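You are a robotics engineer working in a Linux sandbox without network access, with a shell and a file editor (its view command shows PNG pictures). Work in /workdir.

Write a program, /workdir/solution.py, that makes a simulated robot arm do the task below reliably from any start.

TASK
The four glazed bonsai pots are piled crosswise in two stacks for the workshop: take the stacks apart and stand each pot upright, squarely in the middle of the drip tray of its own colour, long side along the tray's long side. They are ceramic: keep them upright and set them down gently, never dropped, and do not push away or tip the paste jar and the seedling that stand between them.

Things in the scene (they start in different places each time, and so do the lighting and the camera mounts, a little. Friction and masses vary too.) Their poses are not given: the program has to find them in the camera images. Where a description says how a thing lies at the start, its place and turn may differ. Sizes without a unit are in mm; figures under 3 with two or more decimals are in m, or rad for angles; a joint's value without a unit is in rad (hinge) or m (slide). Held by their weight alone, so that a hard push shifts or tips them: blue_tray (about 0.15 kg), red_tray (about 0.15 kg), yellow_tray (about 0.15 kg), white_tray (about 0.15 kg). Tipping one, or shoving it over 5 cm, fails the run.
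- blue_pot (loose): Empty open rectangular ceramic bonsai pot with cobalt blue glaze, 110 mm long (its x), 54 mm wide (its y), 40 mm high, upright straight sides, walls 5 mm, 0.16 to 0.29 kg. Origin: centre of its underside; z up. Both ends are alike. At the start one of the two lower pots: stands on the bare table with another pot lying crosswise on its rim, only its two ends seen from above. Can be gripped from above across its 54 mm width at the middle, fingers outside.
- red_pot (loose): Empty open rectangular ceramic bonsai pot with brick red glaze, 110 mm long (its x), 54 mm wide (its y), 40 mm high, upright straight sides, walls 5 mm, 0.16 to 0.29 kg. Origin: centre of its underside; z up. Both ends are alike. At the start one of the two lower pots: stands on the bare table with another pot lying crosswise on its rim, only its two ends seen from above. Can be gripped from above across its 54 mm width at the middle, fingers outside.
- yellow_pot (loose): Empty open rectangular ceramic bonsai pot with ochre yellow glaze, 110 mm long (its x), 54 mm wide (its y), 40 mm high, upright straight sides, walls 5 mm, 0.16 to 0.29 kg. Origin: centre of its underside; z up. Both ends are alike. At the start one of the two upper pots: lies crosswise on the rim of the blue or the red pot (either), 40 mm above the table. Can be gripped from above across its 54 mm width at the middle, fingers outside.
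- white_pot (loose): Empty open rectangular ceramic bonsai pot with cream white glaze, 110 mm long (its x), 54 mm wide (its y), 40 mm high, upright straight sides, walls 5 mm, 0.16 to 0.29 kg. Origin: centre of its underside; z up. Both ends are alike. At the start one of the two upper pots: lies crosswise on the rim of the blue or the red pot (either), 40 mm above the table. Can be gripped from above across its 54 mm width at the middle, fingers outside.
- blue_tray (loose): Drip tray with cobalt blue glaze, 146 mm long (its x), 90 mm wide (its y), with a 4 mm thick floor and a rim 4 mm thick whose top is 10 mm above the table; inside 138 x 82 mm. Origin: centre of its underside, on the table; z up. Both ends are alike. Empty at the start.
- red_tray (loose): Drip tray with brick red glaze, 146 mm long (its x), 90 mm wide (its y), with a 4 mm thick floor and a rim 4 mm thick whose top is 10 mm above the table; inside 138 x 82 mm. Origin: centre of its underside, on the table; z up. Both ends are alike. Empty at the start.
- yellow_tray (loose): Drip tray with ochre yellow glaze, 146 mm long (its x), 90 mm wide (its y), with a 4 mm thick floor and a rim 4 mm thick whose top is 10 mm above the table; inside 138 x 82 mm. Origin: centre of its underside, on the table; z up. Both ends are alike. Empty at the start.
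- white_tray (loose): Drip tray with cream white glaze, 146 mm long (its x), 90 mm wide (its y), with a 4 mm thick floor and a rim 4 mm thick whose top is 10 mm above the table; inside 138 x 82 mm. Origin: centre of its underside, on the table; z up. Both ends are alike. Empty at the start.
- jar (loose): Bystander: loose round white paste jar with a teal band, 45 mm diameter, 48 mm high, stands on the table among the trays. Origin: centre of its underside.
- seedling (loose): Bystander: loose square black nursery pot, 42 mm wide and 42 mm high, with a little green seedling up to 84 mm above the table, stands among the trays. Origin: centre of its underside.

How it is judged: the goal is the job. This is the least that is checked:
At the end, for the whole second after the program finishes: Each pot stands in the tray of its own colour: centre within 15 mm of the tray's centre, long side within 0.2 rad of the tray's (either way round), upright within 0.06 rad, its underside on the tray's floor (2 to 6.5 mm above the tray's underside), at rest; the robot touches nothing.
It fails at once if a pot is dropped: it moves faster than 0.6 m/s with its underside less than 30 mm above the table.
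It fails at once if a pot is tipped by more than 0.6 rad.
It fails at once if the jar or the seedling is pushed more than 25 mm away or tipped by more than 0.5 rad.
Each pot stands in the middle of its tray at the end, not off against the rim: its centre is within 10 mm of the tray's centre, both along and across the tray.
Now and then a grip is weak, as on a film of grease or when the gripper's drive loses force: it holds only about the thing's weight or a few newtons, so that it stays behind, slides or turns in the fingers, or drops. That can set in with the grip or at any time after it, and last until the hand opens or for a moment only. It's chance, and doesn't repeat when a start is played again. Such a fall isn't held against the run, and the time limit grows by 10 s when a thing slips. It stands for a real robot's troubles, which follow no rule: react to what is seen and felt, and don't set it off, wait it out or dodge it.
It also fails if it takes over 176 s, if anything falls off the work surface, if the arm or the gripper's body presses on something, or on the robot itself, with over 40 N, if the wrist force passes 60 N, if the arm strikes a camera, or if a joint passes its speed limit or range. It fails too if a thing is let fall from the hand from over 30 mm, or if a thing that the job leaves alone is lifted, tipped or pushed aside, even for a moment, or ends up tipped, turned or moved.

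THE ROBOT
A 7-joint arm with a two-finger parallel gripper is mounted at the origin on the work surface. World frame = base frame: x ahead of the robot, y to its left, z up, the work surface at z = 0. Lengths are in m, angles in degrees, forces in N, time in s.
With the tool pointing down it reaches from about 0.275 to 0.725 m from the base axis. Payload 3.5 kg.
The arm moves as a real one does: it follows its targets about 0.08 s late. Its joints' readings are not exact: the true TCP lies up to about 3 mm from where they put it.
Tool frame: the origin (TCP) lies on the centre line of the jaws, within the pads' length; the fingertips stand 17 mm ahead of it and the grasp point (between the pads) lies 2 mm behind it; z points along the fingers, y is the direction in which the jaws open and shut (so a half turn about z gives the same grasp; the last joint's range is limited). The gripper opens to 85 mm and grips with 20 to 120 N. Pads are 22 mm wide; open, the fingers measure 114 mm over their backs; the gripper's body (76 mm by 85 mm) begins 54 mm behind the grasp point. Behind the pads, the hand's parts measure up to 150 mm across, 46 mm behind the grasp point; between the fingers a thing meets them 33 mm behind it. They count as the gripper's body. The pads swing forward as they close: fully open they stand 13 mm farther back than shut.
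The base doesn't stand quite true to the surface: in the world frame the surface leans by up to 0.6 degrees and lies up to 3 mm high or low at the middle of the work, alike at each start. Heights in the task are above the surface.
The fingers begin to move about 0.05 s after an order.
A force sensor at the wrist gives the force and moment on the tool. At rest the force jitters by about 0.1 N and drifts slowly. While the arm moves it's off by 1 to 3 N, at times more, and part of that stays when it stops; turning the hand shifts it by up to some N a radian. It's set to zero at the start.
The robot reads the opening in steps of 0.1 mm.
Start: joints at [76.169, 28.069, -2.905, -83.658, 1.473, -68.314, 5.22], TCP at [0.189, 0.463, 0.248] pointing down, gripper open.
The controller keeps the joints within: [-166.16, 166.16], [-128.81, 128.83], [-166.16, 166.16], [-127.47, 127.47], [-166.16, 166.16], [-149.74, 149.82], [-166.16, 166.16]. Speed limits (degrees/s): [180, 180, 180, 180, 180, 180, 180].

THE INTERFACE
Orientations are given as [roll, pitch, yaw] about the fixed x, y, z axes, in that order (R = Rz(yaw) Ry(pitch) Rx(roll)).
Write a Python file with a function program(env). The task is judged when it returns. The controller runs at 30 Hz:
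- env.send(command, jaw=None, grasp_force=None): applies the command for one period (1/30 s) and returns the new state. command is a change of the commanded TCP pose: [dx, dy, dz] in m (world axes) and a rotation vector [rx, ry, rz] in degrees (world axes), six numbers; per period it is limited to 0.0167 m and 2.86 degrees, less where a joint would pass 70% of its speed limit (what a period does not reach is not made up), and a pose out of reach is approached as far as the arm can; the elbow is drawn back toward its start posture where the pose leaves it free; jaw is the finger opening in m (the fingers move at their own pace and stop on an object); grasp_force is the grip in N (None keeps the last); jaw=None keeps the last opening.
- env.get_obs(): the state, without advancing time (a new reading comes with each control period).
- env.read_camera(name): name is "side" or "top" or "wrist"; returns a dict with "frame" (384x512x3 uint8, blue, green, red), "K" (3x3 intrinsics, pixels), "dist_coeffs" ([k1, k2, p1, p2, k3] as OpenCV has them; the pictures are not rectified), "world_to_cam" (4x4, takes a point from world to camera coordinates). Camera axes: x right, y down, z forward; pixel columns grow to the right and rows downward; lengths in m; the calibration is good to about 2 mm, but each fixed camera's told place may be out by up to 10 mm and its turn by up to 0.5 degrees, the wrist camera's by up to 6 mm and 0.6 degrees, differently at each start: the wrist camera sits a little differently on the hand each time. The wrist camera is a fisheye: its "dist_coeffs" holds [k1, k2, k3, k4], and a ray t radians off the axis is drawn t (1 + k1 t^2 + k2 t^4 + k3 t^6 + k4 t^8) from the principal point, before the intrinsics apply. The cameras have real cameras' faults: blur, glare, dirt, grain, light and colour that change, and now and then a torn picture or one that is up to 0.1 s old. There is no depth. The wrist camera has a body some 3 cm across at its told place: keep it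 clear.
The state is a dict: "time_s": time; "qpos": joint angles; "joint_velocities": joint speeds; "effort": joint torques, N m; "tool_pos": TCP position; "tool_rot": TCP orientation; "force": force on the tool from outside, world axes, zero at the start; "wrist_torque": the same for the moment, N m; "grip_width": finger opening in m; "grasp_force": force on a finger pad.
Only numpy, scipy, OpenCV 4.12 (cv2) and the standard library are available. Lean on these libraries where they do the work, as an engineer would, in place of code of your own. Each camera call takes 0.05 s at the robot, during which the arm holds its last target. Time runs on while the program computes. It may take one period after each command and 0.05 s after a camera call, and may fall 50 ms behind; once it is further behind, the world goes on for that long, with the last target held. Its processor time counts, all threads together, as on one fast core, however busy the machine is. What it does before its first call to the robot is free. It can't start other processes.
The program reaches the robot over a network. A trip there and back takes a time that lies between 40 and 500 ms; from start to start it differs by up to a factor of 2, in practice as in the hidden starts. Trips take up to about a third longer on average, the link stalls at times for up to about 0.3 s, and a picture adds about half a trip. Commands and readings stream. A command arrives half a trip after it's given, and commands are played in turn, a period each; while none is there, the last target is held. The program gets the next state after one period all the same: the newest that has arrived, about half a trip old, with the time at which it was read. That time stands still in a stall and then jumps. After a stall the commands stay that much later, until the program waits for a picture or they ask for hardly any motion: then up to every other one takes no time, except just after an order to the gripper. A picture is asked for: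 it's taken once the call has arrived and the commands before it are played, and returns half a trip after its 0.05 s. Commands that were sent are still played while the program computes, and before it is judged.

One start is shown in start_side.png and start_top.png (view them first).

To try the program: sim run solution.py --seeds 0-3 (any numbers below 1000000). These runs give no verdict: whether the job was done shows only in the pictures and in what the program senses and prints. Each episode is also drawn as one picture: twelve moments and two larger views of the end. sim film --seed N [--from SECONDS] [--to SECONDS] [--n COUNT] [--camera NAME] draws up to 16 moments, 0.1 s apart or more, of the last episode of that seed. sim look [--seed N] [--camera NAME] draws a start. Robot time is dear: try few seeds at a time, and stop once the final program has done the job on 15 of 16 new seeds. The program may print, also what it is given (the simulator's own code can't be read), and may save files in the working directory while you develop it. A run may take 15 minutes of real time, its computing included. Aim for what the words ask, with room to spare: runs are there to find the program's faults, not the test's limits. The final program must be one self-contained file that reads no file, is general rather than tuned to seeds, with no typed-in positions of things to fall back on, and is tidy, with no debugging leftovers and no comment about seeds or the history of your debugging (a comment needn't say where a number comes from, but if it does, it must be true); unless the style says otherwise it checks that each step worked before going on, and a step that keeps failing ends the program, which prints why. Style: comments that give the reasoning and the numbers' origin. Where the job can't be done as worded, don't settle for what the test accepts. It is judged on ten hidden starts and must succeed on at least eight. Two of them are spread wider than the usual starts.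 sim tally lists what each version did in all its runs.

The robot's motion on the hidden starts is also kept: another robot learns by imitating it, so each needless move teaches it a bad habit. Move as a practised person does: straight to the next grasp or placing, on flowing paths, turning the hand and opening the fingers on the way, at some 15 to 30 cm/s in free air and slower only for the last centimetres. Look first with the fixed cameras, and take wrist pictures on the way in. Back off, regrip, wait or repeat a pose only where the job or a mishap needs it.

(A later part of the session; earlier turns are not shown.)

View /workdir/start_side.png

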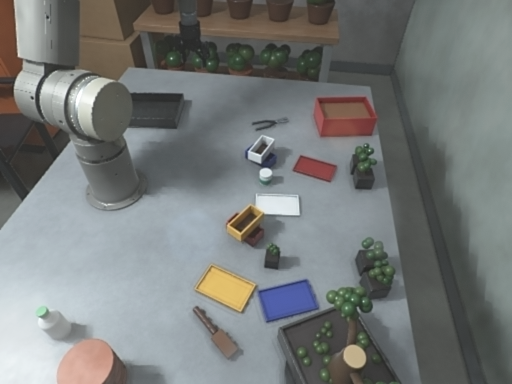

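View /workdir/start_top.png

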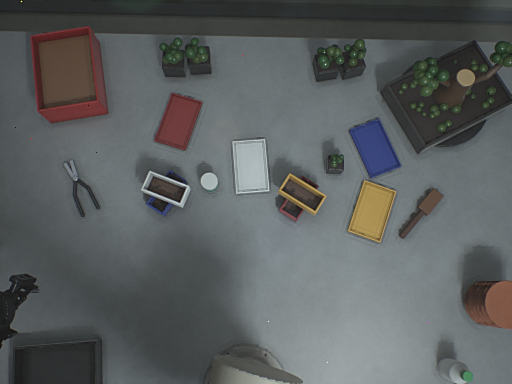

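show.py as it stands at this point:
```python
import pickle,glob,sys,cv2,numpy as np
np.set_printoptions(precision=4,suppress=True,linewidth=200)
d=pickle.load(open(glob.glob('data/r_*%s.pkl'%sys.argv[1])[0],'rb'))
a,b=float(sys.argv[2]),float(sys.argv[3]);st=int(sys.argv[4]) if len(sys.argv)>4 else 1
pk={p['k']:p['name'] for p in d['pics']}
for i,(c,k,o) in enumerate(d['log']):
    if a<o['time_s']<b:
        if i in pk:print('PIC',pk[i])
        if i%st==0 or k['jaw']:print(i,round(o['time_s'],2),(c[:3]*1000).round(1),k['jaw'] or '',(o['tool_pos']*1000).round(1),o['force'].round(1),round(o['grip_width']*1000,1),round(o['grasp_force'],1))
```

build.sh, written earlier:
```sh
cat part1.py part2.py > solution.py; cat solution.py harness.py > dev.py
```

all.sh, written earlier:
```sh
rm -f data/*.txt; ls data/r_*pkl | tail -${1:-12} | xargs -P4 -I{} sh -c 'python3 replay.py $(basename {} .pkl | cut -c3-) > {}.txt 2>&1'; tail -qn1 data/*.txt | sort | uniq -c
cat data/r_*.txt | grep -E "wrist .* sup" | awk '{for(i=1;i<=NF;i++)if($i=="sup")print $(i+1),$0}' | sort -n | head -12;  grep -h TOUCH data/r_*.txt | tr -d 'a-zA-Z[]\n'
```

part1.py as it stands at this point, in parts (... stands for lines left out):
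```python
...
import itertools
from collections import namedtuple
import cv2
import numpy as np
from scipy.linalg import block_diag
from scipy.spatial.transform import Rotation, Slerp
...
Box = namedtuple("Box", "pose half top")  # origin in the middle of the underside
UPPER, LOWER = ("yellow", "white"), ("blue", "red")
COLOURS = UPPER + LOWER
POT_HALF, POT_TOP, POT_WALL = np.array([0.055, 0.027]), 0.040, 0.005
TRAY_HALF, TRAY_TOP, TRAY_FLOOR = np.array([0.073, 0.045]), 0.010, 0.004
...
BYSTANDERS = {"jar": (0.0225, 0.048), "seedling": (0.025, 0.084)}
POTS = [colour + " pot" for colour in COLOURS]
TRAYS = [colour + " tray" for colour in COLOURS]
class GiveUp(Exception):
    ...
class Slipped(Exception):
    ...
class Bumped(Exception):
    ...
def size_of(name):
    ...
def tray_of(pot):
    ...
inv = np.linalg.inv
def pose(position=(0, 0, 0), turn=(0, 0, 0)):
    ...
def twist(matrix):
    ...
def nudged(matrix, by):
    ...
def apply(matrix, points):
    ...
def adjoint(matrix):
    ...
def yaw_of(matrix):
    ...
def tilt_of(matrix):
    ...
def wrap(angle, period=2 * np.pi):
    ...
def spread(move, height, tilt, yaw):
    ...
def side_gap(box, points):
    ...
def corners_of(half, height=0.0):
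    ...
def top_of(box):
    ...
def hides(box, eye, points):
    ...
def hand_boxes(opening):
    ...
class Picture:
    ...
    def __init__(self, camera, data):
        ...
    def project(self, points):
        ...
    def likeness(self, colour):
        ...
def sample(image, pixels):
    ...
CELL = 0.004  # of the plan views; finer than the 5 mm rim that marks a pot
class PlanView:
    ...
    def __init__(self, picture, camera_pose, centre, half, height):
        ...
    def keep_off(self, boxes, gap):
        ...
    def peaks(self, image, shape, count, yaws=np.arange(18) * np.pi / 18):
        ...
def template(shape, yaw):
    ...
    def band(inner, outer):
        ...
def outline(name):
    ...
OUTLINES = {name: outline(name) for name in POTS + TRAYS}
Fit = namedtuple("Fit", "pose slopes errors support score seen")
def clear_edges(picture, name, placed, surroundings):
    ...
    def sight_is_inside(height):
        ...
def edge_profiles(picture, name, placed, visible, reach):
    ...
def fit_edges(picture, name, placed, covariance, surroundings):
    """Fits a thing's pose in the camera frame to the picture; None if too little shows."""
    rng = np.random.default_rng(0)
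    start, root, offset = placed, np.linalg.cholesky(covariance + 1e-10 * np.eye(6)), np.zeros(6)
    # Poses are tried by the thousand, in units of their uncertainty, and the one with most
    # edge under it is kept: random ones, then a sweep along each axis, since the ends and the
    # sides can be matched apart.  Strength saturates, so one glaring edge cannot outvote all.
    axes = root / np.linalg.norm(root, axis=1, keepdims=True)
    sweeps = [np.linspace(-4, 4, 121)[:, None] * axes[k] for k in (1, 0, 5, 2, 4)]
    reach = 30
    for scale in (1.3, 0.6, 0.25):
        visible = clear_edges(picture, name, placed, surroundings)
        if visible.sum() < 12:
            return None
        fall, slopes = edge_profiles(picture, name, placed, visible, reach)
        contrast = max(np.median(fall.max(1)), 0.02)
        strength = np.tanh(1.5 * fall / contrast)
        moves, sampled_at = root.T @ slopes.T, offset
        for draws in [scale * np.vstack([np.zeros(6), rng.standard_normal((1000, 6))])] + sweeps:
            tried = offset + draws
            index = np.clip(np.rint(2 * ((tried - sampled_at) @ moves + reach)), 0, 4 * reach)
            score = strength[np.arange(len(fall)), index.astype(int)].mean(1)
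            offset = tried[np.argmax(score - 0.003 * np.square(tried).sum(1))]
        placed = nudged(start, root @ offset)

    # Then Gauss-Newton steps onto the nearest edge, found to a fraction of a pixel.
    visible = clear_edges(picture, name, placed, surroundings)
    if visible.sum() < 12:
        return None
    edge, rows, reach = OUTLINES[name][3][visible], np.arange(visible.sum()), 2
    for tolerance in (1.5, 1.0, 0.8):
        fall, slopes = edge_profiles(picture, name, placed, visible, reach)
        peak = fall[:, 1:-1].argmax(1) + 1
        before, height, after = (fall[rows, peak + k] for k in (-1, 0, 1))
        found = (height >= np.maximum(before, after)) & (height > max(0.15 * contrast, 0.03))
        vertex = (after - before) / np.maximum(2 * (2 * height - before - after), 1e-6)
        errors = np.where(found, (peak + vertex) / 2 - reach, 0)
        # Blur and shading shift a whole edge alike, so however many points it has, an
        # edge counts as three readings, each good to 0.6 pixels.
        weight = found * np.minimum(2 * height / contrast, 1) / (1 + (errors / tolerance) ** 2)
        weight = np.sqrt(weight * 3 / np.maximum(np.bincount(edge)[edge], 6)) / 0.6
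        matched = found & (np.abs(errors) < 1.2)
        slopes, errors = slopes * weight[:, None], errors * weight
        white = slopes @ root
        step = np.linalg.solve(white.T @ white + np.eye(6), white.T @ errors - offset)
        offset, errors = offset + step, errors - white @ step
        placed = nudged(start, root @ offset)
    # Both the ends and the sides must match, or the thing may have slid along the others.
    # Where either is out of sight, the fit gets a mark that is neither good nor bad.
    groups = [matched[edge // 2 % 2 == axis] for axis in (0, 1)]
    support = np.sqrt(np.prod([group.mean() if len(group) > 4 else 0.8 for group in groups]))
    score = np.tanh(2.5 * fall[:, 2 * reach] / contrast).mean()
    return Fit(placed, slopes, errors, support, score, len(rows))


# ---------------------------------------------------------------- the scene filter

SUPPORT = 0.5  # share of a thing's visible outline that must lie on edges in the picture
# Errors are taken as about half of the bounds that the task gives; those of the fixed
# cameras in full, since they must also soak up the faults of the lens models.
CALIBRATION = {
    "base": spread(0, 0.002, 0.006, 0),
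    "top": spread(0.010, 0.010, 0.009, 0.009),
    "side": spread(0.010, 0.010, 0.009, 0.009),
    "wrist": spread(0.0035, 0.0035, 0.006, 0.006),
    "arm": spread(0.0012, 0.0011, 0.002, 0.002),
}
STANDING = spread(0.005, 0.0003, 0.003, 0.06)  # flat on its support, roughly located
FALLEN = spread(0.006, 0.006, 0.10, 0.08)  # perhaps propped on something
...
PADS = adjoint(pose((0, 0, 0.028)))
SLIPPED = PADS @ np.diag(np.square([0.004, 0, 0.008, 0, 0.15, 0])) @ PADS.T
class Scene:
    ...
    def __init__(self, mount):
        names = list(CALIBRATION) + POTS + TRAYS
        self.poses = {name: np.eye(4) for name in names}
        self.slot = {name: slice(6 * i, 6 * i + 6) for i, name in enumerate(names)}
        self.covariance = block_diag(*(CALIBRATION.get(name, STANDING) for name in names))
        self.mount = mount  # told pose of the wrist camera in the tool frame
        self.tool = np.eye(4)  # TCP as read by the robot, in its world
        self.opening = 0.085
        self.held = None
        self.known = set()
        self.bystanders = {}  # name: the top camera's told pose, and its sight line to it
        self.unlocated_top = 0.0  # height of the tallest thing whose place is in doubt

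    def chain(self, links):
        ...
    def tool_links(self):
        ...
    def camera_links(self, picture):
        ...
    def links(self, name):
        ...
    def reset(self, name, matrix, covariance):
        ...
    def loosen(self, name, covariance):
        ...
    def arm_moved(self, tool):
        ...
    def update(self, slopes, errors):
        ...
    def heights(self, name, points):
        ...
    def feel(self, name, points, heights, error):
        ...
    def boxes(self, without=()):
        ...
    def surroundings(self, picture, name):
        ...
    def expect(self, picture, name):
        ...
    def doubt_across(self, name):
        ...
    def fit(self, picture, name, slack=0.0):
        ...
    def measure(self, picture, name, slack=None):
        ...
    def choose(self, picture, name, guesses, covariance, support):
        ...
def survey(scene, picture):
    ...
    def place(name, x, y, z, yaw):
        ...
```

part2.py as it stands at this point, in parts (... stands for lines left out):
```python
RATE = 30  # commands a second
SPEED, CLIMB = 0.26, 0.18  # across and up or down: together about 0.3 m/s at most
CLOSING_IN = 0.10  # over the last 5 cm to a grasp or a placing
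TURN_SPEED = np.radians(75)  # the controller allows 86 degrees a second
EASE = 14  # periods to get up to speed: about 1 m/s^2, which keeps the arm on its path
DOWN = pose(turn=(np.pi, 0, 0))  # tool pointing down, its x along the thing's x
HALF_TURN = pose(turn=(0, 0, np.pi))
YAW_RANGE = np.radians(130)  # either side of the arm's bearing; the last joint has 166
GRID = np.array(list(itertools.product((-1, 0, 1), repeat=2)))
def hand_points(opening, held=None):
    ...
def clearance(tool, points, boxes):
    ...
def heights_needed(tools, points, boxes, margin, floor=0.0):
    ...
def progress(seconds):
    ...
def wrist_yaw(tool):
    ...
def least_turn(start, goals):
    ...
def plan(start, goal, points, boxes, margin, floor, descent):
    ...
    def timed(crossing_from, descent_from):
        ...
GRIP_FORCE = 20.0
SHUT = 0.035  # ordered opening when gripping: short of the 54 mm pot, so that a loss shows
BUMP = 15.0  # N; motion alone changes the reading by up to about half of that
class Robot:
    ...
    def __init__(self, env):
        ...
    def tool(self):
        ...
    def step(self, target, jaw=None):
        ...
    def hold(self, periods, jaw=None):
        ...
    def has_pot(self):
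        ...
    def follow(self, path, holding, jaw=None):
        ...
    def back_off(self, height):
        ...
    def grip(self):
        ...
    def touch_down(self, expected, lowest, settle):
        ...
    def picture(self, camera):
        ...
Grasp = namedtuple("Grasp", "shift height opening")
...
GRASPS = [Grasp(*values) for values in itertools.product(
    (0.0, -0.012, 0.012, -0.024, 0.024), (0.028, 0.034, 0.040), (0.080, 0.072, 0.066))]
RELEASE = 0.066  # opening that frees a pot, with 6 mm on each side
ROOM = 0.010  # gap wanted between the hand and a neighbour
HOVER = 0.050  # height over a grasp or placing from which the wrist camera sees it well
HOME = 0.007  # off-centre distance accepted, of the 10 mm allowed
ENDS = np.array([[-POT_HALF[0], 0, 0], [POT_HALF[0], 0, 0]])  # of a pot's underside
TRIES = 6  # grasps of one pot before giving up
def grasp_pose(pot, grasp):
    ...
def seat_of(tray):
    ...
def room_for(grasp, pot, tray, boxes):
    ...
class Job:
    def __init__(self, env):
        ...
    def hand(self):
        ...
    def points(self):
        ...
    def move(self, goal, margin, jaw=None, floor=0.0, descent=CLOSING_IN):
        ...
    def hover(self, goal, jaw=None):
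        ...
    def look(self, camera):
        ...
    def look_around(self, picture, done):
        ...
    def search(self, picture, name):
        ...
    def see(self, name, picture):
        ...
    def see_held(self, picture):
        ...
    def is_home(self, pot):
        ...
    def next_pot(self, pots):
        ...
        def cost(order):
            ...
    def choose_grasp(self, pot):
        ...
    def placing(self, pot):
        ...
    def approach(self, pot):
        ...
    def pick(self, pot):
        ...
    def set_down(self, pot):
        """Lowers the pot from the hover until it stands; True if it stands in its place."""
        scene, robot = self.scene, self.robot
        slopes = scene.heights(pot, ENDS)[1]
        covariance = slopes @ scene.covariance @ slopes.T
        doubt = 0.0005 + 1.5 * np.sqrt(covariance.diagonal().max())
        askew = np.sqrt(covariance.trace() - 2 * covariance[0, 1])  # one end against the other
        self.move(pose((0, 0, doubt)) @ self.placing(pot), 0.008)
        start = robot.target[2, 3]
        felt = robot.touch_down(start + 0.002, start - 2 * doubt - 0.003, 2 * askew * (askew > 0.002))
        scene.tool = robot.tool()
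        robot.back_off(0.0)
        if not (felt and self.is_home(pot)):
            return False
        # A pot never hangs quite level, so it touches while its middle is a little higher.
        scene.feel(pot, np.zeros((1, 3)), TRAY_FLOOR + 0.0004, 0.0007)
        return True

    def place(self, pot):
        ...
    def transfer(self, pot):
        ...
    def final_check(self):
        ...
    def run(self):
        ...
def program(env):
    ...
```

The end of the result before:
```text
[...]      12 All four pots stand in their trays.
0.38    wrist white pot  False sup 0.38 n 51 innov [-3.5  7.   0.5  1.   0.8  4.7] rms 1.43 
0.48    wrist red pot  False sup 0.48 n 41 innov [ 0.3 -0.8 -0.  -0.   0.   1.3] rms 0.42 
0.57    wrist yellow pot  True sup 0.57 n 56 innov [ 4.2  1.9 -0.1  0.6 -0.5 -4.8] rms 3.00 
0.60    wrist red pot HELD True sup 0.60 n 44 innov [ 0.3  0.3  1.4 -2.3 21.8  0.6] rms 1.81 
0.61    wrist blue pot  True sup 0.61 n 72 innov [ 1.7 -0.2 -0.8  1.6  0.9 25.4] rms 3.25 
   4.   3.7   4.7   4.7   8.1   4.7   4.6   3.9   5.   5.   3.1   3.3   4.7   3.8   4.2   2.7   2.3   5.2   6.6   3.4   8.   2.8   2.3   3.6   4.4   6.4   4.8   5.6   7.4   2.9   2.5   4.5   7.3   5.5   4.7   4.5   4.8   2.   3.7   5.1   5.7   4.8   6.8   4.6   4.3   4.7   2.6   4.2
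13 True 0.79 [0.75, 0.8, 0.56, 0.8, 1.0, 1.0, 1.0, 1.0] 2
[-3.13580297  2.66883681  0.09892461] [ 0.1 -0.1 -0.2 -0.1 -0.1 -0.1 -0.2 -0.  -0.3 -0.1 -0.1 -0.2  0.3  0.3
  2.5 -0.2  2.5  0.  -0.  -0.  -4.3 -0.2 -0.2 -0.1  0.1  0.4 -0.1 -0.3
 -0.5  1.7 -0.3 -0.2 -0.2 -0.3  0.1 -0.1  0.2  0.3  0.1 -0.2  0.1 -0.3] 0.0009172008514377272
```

```bash
cd /workdir; python3 - <<'E'
def rep(a,b):
    global s
    assert s.count(a)==1,a
    s=s.replace(a,b)
s=open('part1.py').read()
rep('''# Errors are taken as about half of the bounds that the task gives; those of the fixed
# cameras in full, since they must also soak up the faults of the lens models.
''','''# The base leans alike at each start.  This roll and pitch were fitted to the heights at
# which the robot picked pots up and set them down; most of those agreed within 0.3 mm.
LEAN = pose(turn=(-0.0027, -0.0031, 0))
# The lean and the arm's height are therefore held tightly.  Other errors are taken as about
# half the task's bounds; the fixed cameras' in full, as they also soak up lens faults.
''')
rep('"base": spread(0, 0.002, 0.006, 0)','"base": spread(0, 0.002, 0.0007, 0)')
rep('spread(0.0012, 0.0011, 0.002, 0.002)','spread(0.0012, 0.0004, 0.002, 0.002)')
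rep("        self.slot =",'        self.poses["base"] = LEAN\n        self.slot =')
open('part1.py','w').write(s)
s=open('part2.py').read()
rep("doubt = 0.0005 + 1.5 *","doubt = 0.001 + 1.5 *")
open('part2.py','w').write(s)
E
sh build.sh;  OMP_NUM_THREADS=1 sh all.sh 12 | sed -n '1,6p;$p'; echo; grep -h LOOSE data/*.txt; sim run dev.py --seeds 120-127 | grep -v -E "printed|drawn|final"
```

```text
     12 All four pots stand in their trays.
0.37    wrist white pot  False sup 0.37 n 53 innov [-2.9  6.5  0.4  1.   0.7  3.2] rms 1.33 
0.52    wrist red pot  True sup 0.52 n 41 innov [ 0.3 -0.9  0.1 -0.   0.8  2.3] rms 1.08 
0.55    wrist yellow pot  True sup 0.55 n 56 innov [ 3.9  1.7 -0.1  0.7 -0.3 -3.5] rms 3.03 
0.60    wrist blue pot  True sup 0.60 n 72 innov [ 2.3 -0.5 -0.2  1.9  0.6 18.7] rms 3.29 
0.62    wrist yellow pot  True sup 0.62 n 22 innov [-0.   0.4 -0.2  1.1  0.3 11.5] rms 1.60 
   4.3   4.   4.   4.5   8.4   4.2   4.4   4.   4.1   4.5   3.9   3.8   4.2   3.9   4.1   3.8   4.   5.5   6.7   4.   8.2   3.6   3.8   3.9   3.8   3.7   4.4   4.4   4.2   5.1   3.9   3.4   3.8   6.8   3.9   4.5   4.3   3.9   4.1   3.9   4.6   4.8   4.2   4.3   4.   4.3   5.6   2.2   3.8
seed 120: ran (43.93 s, 1.27 s of it while the program computed)
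  peaks (forces smoothed over 0.04 s; joint_speed as a share of its limit): {'wrist_N': 9.05, 'joint_speed': 0.51}
     white pot t=9.9 touch z=[3.6] sd=[0.7] held=[-1.0, 27.5, 2.2]
     yellow pot t=19.1 touch z=[4.4] sd=[0.8] held=[-2.4, 28.3, -2.6]
     blue pot t=28.3 touch z=[7.0] sd=[2.1] held=[-1.8, 29.7, -41.0]
     red pot t=37.0 touch z=[5.0] sd=[0.7] held=[1.7, 27.5, -2.4]
    All four pots stand in their trays.
     T=38.0 pics=15 unloc 0.0 base [0.8, -3.2, -3.4] wrist [2.2, 0.6, -1.1, 1.1, -0.1, -0.2]
     file 1799221826709362614
     AUDIT [([2.4, -4.6], -0.01, 1.0), ([4.7, -0.3], 0.0, 1.0), ([2.9, -1.3], -0.02, 1.0), ([-1.4, 0.2], 0.01, 0.7)]
seed 121: ran (45.75 s, 1.02 s of it while the program computed)
  peaks (forces smoothed over 0.04 s; joint_speed as a share of its limit): {'wrist_N': 9.36, 'joint_speed': 0.48}
     yellow pot t=11.6 touch z=[3.7] sd=[0.7] held=[-1.3, 28.0, -2.4]
     red pot t=21.4 touch z=[4.4] sd=[0.7] held=[0.8, 28.1, -3.7]
     white pot t=30.4 touch z=[3.9] sd=[0.7] held=[0.5, 26.6, 0.3]
     blue pot t=38.8 touch z=[4.2] sd=[0.6] held=[0.7, 27.8, -1.4]
    All four pots stand in their trays.
     T=39.8 pics=13 unloc 0.0 base [-0.8, -2.4, -3.0] wrist [-3.7, 1.3, 4.0, -3.3, -2.5, 6.9]
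     file 1799221826678840881
     AUDIT [([2.0, 0.0], -0.01, 0.7), ([2.3, 3.0], 0.01, 1.0), ([0.6, -0.1], -0.01, 0.8), ([1.6, -1.9], -0.02, 1.0)]
seed 122: ran (44.03 s, 1.21 s of it while the program computed)
  peaks (forces smoothed over 0.04 s; joint_speed as a share of its limit): {'wrist_N': 10.69, 'joint_speed': 0.47}
     white pot t=11.0 touch z=[4.2] sd=[0.7] held=[2.6, 28.2, 0.4]
     red pot t=19.4 touch z=[4.3] sd=[0.7] held=[1.4, 27.6, -0.7]
     yellow pot t=28.2 touch z=[3.8] sd=[0.7] held=[0.4, 27.7, -0.9]
     blue pot t=37.3 touch z=[4.4] sd=[0.7] held=[1.6, 27.0, 0.5]
    All four pots stand in their trays.
     T=38.3 pics=12 unloc 0.0 base [0.0, -2.7, -3.6] wrist [-1.5, -1.2, -0.8, 1.8, 2.3, -0.5]
     file 1799221826623120132
     AUDIT [([1.2, -1.7], 0.0, 0.7), ([15.9, 1.8], 0.03, 0.5), ([1.2, 1.4], -0.0, 1.0), ([1.1, 0.5], 0.0, 0.7)]
seed 123: ran (52.29 s, 1.67 s of it while the program computed)
  peaks (forces smoothed over 0.04 s; joint_speed as a share of its limit): {'wrist_N': 11.66, 'joint_speed': 0.5}
    yellow pot: slipped out of the fingers
     yellow pot t=14.7 touch z=[4.3] sd=[0.6] held=[-3.3, 28.0, 1.3]
     white pot t=22.8 touch z=[4.0] sd=[0.7] held=[-0.6, 27.7, -0.7]
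     blue pot t=32.3 touch z=[4.2] sd=[0.7] held=[0.9, 27.0, 0.8]
    red pot: slipped out of the fingers
     red pot t=46.1 touch z=[4.3] sd=[0.7] held=[0.5, 27.7, -1.7]
    All four pots stand in their trays.
     T=47.1 pics=16 unloc 0.0 base [-1.3, -1.9, -2.9] wrist [1.8, -2.6, 2.8, -0.4, -7.9, 6.5]
     file 1799221826676880588
     AUDIT [([0.8, 1.1], -0.01, 0.8), ([1.9, 1.5], -0.01, 1.0), ([1.9, 1.6], -0.0, 0.9), ([2.3, 2.2], -0.01, 0.8)]
seed 124: ran (42.83 s, 1.12 s of it while the program computed)
  peaks (forces smoothed over 0.04 s; joint_speed as a share of its limit): {'wrist_N': 15.62, 'joint_speed': 0.37}
     white pot t=10.6 touch z=[4.0] sd=[0.7] held=[-1.6, 27.0, 1.3]
     red pot t=19.4 touch z=[4.0] sd=[0.7] held=[-0.8, 27.5, -0.7]
     yellow pot t=27.4 touch z=[4.1] sd=[0.7] held=[0.2, 27.6, -0.3]
     blue pot t=37.1 touch z=[4.1] sd=[0.7] held=[-0.3, 28.5, -1.5]
    All four pots stand in their trays.
     T=38.1 pics=13 unloc 0.0 base [-0.1, -2.6, -3.1] wrist [0.5, -4.1, 0.2, 2.4, -4.1, 9.6]
     file 1799221867862148147
     AUDIT [([3.4, -1.0], 0.0, 0.7), ([2.9, -0.2], -0.01, 1.0), ([2.1, -0.3], -0.0, 1.0), ([2.3, -2.0], -0.0, 1.0)]
seed 125: ran (43.78 s, 1.22 s of it while the program computed)
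  peaks (forces smoothed over 0.04 s; joint_speed as a share of its limit): {'wrist_N': 12.78, 'joint_speed': 0.46}
    yellow pot: slipped out of the fingers
     yellow pot t=15.0 touch z=[3.8] sd=[0.7] held=[-0.8, 28.1, -1.2]
     white pot t=23.4 touch z=[4.1] sd=[0.7] held=[-0.9, 27.3, -1.6]
     blue pot t=30.4 touch z=[3.8] sd=[0.6] held=[-0.3, 28.0, -2.1]
     red pot t=38.4 touch z=[4.3] sd=[0.6] held=[2.0, 27.5, -0.1]
    All four pots stand in their trays.
     T=39.4 pics=14 unloc 0.0 base [-0.9, -2.3, -3.5] wrist [-3.4, -1.7, 1.1, -0.3, 3.3, 2.2]
     file 1799221868194089440
     AUDIT [([1.4, 0.8], -0.0, 1.0), ([2.3, -2.1], -0.0, 1.0), ([1.2, 1.2], -0.01, 1.0), ([0.6, 3.5], 0.01, 0.5)]
seed 126: ran (48.93 s, 1.57 s of it while the program computed)
  peaks (forces smoothed over 0.04 s; joint_speed as a share of its limit): {'wrist_N': 13.45, 'joint_speed': 0.48}
    white pot: slipped out of the fingers
     white pot t=15.5 touch z=[4.5] sd=[0.7] held=[0.5, 28.0, 1.5]
     yellow pot t=25.5 touch z=[3.6] sd=[0.7] held=[1.4, 27.5, -0.4]
     blue pot t=34.2 touch z=[4.2] sd=[0.7] held=[-0.1, 27.7, -0.9]
     red pot t=42.8 touch z=[4.5] sd=[0.6] held=[13.0, 26.8, -3.6]
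    All four pots stand in their trays.
     T=43.8 pics=13 unloc 0.0 base [-0.6, -2.6, -2.6] wrist [4.0, -3.9, 0.8, -8.8, -11.2, 3.3]
     file 1799221869091392499
     AUDIT [([0.2, 0.3], -0.01, 0.6), ([2.2, -0.9], -0.01, 1.0), ([2.9, -2.8], -0.01, 1.0), ([2.3, -1.7], -0.01, 1.0)]
seed 127: stopped at 34.81 s: the force at the wrist passed 60 N (34.81 s, 1.11 s of it while the program computed)
  peaks (forces smoothed over 0.04 s; joint_speed as a share of its limit): {'wrist_N': 60.63, 'joint_speed': 0.45}
     yellow pot t=10.4 touch z=[4.6] sd=[0.7] held=[0.2, 27.4, 0.5]
     white pot t=18.3 touch z=[3.8] sd=[0.6] held=[0.3, 27.6, 0.7]
     blue pot t=26.7 touch z=[3.4] sd=[0.6] held=[0.3, 26.9, 0.2]
     file 1799221902175871199
8 run
```

```bash
cd /workdir; python3 show.py 902175871199 29.5 36 1 | cut -c1-100 | awk 'NR%3==0 || NR>105 || /PIC/'; python3 replay.py 902175871199 | tail -6; cp v.png v0.png; ls -t pics | head -9; python3 replay.py 826623120132 | grep -E "white"
```

View /workdir/v.png

```text
PIC wrist
736 29.75 [-0.  -0.  -0.1]  [ 605.  -179.8   75.5] [ 0.6 -0.6 -0.2] 80.0 0.0
739 29.84 [-0.2 -0.1 -0.8]  [ 604.9 -180.    75.5] [ 0.7 -0.7 -0.1] 80.0 0.0
742 29.95 [-0.4 -0.2 -2.1]  [ 605.1 -180.3   75.5] [ 0.7 -0.4 -0.2] 80.0 0.0
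745 30.05 [-0.3 -0.1 -3.1]  [ 605.  -180.7   75.5] [ 0.7 -0.5  0.1] 80.0 0.0
748 30.15 [-0.1 -0.  -3.3]  [ 604.9 -180.9   74.7] [ 1.1 -0.4  0.2] 80.0 0.0
751 30.25 [-0.   0.  -3.2]  [ 604.6 -181.2   71.6] [ 0.6 -0.6 -0.7] 80.0 0.0
754 30.35 [-0.   0.  -2.5]  [ 604.1 -182.3   65.3] [ 0.2 -1.8 -0.7] 80.0 0.0
757 30.45 [-0.   0.  -1.2]  [ 602.3 -182.2   54. ] [ 0.6 -1.8 -0.3] 80.0 0.0
760 30.52 [-0.   0.  -0.2]  [ 601.8 -181.9   45.4] [ 1.  -1.6  0. ] 80.0 0.0
763 30.65 [0. 0. 0.] 0.035 [ 601.5 -181.7   33.7] [ 1.5 -0.7 -1.5] 80.0 0.0
766 30.75 [0. 0. 0.]  [ 601.6 -181.8   28.1] [ 1.  -0.8 -0.1] 80.0 0.0
769 30.85 [0. 0. 0.]  [ 601.6 -181.9   25.8] [ 0.5 -0.6  0. ] 80.0 0.0
772 30.95 [0. 0. 0.]  [ 601.6 -182.    25.1] [ 1.  -1.2 -0.3] 77.6 0.0
775 31.05 [0. 0. 0.]  [ 601.2 -181.8   24.6] [ 1.1 -0.8  0. ] 63.9 0.0
778 31.15 [0. 0. 0.]  [ 602.  -182.    25.6] [ 1.4 -1.3 -1.2] 53.7 22.3
781 31.25 [ 0.  -0.   0.4]  [ 601.5 -181.8   25.3] [ 0.6 -0.6 -2.3] 53.7 22.3
784 31.35 [ 0.  -0.   2.2]  [ 601.6 -181.8   25.5] [ 0.7 -0.6 -2.1] 53.7 22.3
787 31.45 [-0.  -0.   4.5]  [ 601.8 -181.9   25.7] [ 0.8 -0.7 -2. ] 53.7 22.3
790 31.55 [-1.1 -0.6  5.3]  [ 601.8 -181.9   26. ] [ 0.9 -0.8 -2.6] 53.7 22.3
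793 31.65 [-3.8 -2.   3.8]  [ 601.9 -181.8   28.2] [ 0.8  0.3 -3.4] 53.7 22.3
796 31.75 [-6.5 -3.3  1.5]  [ 600.8 -181.6   36.8] [ 1.  -0.4 -3.2] 53.7 22.3
799 31.84 [-7.6 -3.9  0.2]  [ 600.3 -181.9   50.7] [ 0.2 -0.3 -2.9] 53.7 22.3
802 31.94 [-7.6 -3.9  0. ]  [ 598.8 -184.9   68.6] [ 1.6  1.7 -1.2] 53.7 22.3
805 32.05 [-7.6 -3.9  0. ]  [ 583.8 -192.6   79.5] [ 2.1  0.3 -0.8] 53.7 22.3
808 32.15 [-7.6 -3.9  0. ]  [ 562.  -203.9   82.4] [-0.3 -0.9 -0.1] 53.7 22.3
811 32.25 [-7.6 -3.9  0. ]  [ 537.9 -216.2   82.5] [ 0.1  1.9 -5.8] 53.7 22.3
814 32.35 [-7.6 -3.9  0. ]  [ 514.9 -228.1   82.6] [ 2.6  1.4 -2. ] 53.7 22.3
817 32.43 [-7.6 -3.9  0. ]  [ 496.  -238.    82.7] [ 2.1  1.5 -2.4] 53.7 22.3
820 32.55 [-7.6 -3.9  0. ]  [ 469.3 -251.9   82.9] [ 0.9 -1.  -5.7] 53.7 22.3
823 32.65 [-7.4 -3.8  0. ]  [ 446.5 -263.7   83.1] [ 1.4 -0.5 -2.6] 53.7 22.3
826 32.75 [-5.7 -2.9  0. ]  [ 423.7 -275.6   83.2] [ 2.2  1.1 -1. ] 53.7 22.3
829 32.85 [-2.8 -1.4  0. ]  [ 400.8 -287.4   83.3] [-0.6 -2.1 -0.4] 53.7 22.3
832 32.94 [-0.6 -0.3  0. ]  [ 379.9 -298.2   83.4] [ 0.6  0.3 -1.1] 53.7 22.3
835 33.05 [0. 0. 0.]  [ 356.4 -310.1   83.6] [-1.6 -0.9 -2.3] 53.7 22.3
PIC wrist
838 33.7 [-0.  0. -0.]  [ 335.2 -318.5   80.3] [ 0.5 -0.2 -2.4] 53.5 26.0
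839 33.73 [-0.   0.  -0.1]  [ 335.3 -318.5   80.2] [ 0.7 -0.1 -2.2] 53.5 26.0
840 33.77 [-0.   0.  -0.2]  [ 335.3 -318.4   80.1] [ 0.6  0.  -2. ] 53.5 26.0
841 33.8 [-0.   0.  -0.5]  [ 335.2 -318.4   80.1] [ 0.6  0.1 -2.1] 53.5 26.0
842 33.83 [-0.   0.  -0.8]  [ 335.2 -318.4   80. ] [ 0.6  0.2 -2.1] 53.5 26.0
843 33.87 [-0.   0.1 -1.2]  [ 335.2 -318.4   80. ] [ 0.4  0.  -2. ] 53.5 26.0
844 33.9 [-0.   0.1 -1.6]  [ 335.2 -318.3   79.9] [ 0.4  0.1 -2. ] 53.5 26.0
845 33.93 [-0.   0.2 -2.1]  [ 335.2 -318.3   79.9] [ 0.4  0.1 -2. ] 53.5 26.0
846 33.97 [-0.   0.2 -2.5]  [ 335.2 -318.3   79.9] [ 0.7 -0.1 -2.1] 53.5 26.0
847 34.0 [-0.   0.2 -2.8]  [ 335.1 -318.2   79.8] [ 0.6  0.1 -1.9] 53.5 26.0
848 34.03 [-0.   0.2 -3. ]  [ 335.1 -318.    79.7] [ 0.8  0.2 -2. ] 53.5 26.0
849 34.05 [-0.   0.2 -3.2]  [ 335.2 -318.    79.7] [ 1.   0.3 -2.1] 53.5 26.0
850 34.1 [-0.   0.2 -3.3]  [ 335.8 -318.1   79.2] [ 1.1  0.4 -2.5] 53.5 26.0
851 34.12 [-0.   0.2 -3.3]  [ 336.1 -318.2   79. ] [ 0.4 -0.1 -2.5] 53.5 26.0
852 34.16 [-0.   0.1 -3.3]  [ 337.9 -318.6   78.2] [ 2.4 -0.2 -2.7] 53.5 26.0
853 34.2 [-0.   0.1 -3.3]  [ 338.9 -318.8   76.4] [ 2.7  1.6 -2.7] 53.5 26.0
854 34.23 [-0.   0.1 -3.3]  [ 338.6 -318.6   74. ] [ 0.8  0.7 -3.8] 53.5 26.0
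855 34.27 [-0.   0.  -3.2]  [ 338.2 -318.3   71.4] [ 1.4  0.6 -2.5] 53.5 26.0
856 34.29 [-0.  0. -3.]  [ 337.9 -318.1   69.4] [-0.3 -0.1 -2.7] 53.5 26.0
857 34.33 [-0.   0.  -2.8]  [ 337.4 -317.8   66.6] [-0.4  0.4 -2.2] 53.5 26.0
858 34.36 [-0.   0.  -2.5]  [ 336.6 -317.7   63.6] [ 0.2  0.2 -1.5] 53.5 26.0
859 34.4 [-0.   0.  -2.1]  [ 335.4 -317.7   59.7] [ 0.4  0.4 -1.6] 53.5 26.0
860 34.43 [-0.   0.  -1.6]  [ 334.4 -317.8   56.5] [-0.7 -0.7 -1.3] 53.5 26.0
861 34.47 [-0.   0.  -1.2]  [ 333.7 -317.9   53.4] [-1.   0.1 -1.3] 53.5 26.0
862 34.5 [-0.   0.  -0.8]  [ 333.4 -318.3   50.6] [-0.9  0.3 -2. ] 53.5 26.0
863 34.53 [-0.   0.  -0.5]  [ 333.5 -318.9   47.9] [ 0.2  0.7 -1.4] 53.5 26.0
864 34.56 [-0.   0.  -0.2]  [ 333.6 -319.2   45.6] [-0.4  1.2  1.7] 53.5 26.5
865 34.59 [-0.   0.  -0.1]  [ 334.4 -319.6   42.8] [3.2 3.1 9.3] 53.5 27.6
866 34.63 [-0.  0. -0.]  [ 335.5 -319.7   39.5] [ 4.7  0.2 10.9] 53.5 27.9
867 34.67 [ 0.   0.  -0.1]  [ 335.8 -318.9   36.7] [4.8 0.1 9.4] 53.5 28.1
TOUCH blue pot [3.4]
   wrist red pot  True sup 0.97 n 89 innov [  0.4   2.8  -0.4   2.9  -0.3 -17.3] rms 3.32 
t 29.7 ['red pot'] base [-0.4 -2.4 -3.1] wrist [ 0.9 -3.1 -0.9 -2.5  3.4  5.1] arm [ 0.4 -1.4 -0.1  0.7  0.1 -0.4] held 
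   wrist red pot HELD True sup 0.79 n 39 innov [ -4.4   0.3   7.5  -1.  162.6   1.2] rms 1.76 
   wrist red tray  True sup 1.00 n 29 innov [ 0.2 -0.2 -0.   0.   0.   1.4] rms 0.48 
t 33.7 ['red pot', 'red tray'] base [-0.4 -2.3 -3.1] wrist [ 1.  -3.2 -0.8 -2.8  3.6  5.5] arm [-0.3  0.6  0.1 -0.5 -0.5  0.3] held [  -4.9   -0.1   19.8   -1.  -174.    -0.4]
film_34_127.png
film_34_126.png
film_34_125.png
film_34_124.png
film_34_123.png
film_34_122.png
film_34_121.png
film_34_120.png
film_26_113.png
   wrist white pot  True sup 0.84 n 76 innov [ -2.9 -10.1  -1.3  -1.7   0.7   1.6] rms 1.28 
t 4.5 ['white pot'] base [ 0.4 -2.8 -3.2] wrist [-3.9 -0.8 -1.3  0.8 -2.5  0.5] arm [ 0.1 -0.5 -0.   0.1  0.1  0. ] held 
   wrist white pot HELD True sup 0.96 n 34 innov [-0.4  2.9  0.7 -2.2 23.2  0.6] rms 1.49 
   wrist white tray  True sup 1.00 n 29 innov [0.2 4.  0.1 0.3 0.1 3.3] rms 0.67 
t 8.9 ['white pot', 'white tray'] base [ 0.5 -2.9 -3.3] wrist [-2.1 -1.3 -1.6  2.3  5.3 -0.9] arm [-0.2  0.7 -0.  -1.   0.1 -0.5] held [ 2.7  0.1 28.2 -2.5  0.1 -2.1]
TOUCH white pot [4.2]
   wrist white pot  True sup 0.90 n 56 innov [  1.5   0.2   0.5  -2.1  -2.3 -10.8] rms 1.61 
Traceback (most recent call last):
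  File "/workdir/replay.py", line 52, in <module>
    S.program(e)
    ~~~~~~~~~^^^
  File "/workdir/solution.py", line 1160, in program
    Job(env).run()
    ~~~~~~~~~~~~^^
  File "/workdir/solution.py", line 1151, in run
    self.transfer(pot)
    ~~~~~~~~~~~~~^^^^^
  File "/workdir/solution.py", line 1115, in transfer
    self.place(pot)
    ~~~~~~~~~~^^^^^
  File "/workdir/solution.py", line 1093, in place
    if self.set_down(pot):
       ~~~~~~~~~~~~~^^^^^
  File "/workdir/solution.py", line 1066, in set_down
    felt = robot.touch_down(start + 0.002, start - 2 * doubt - 0.003, 2 * askew * (askew > 0.002))
  File "/workdir/replay.py", line 20, in touch
    e.seek(lambda i:d['log'][i+2][1]['jaw']==S.RELEASE);r.state=e.get_obs();r.target=r.tool();return True
    ~~~~~~^^^^^^^^^^^^^^^^^^^^^^^^^^^^^^^^^^^^^^^^^^^^^
  File "/workdir/replay.py", line 15, in seek
    if f(i):s.k=i;return
       ~^^^
  File "/workdir/replay.py", line 20, in <lambda>
    e.seek(lambda i:d['log'][i+2][1]['jaw']==S.RELEASE);r.state=e.get_obs();r.target=r.tool();return True
                    ~~~~~~~~^^^^^
IndexError: list index out of range
```

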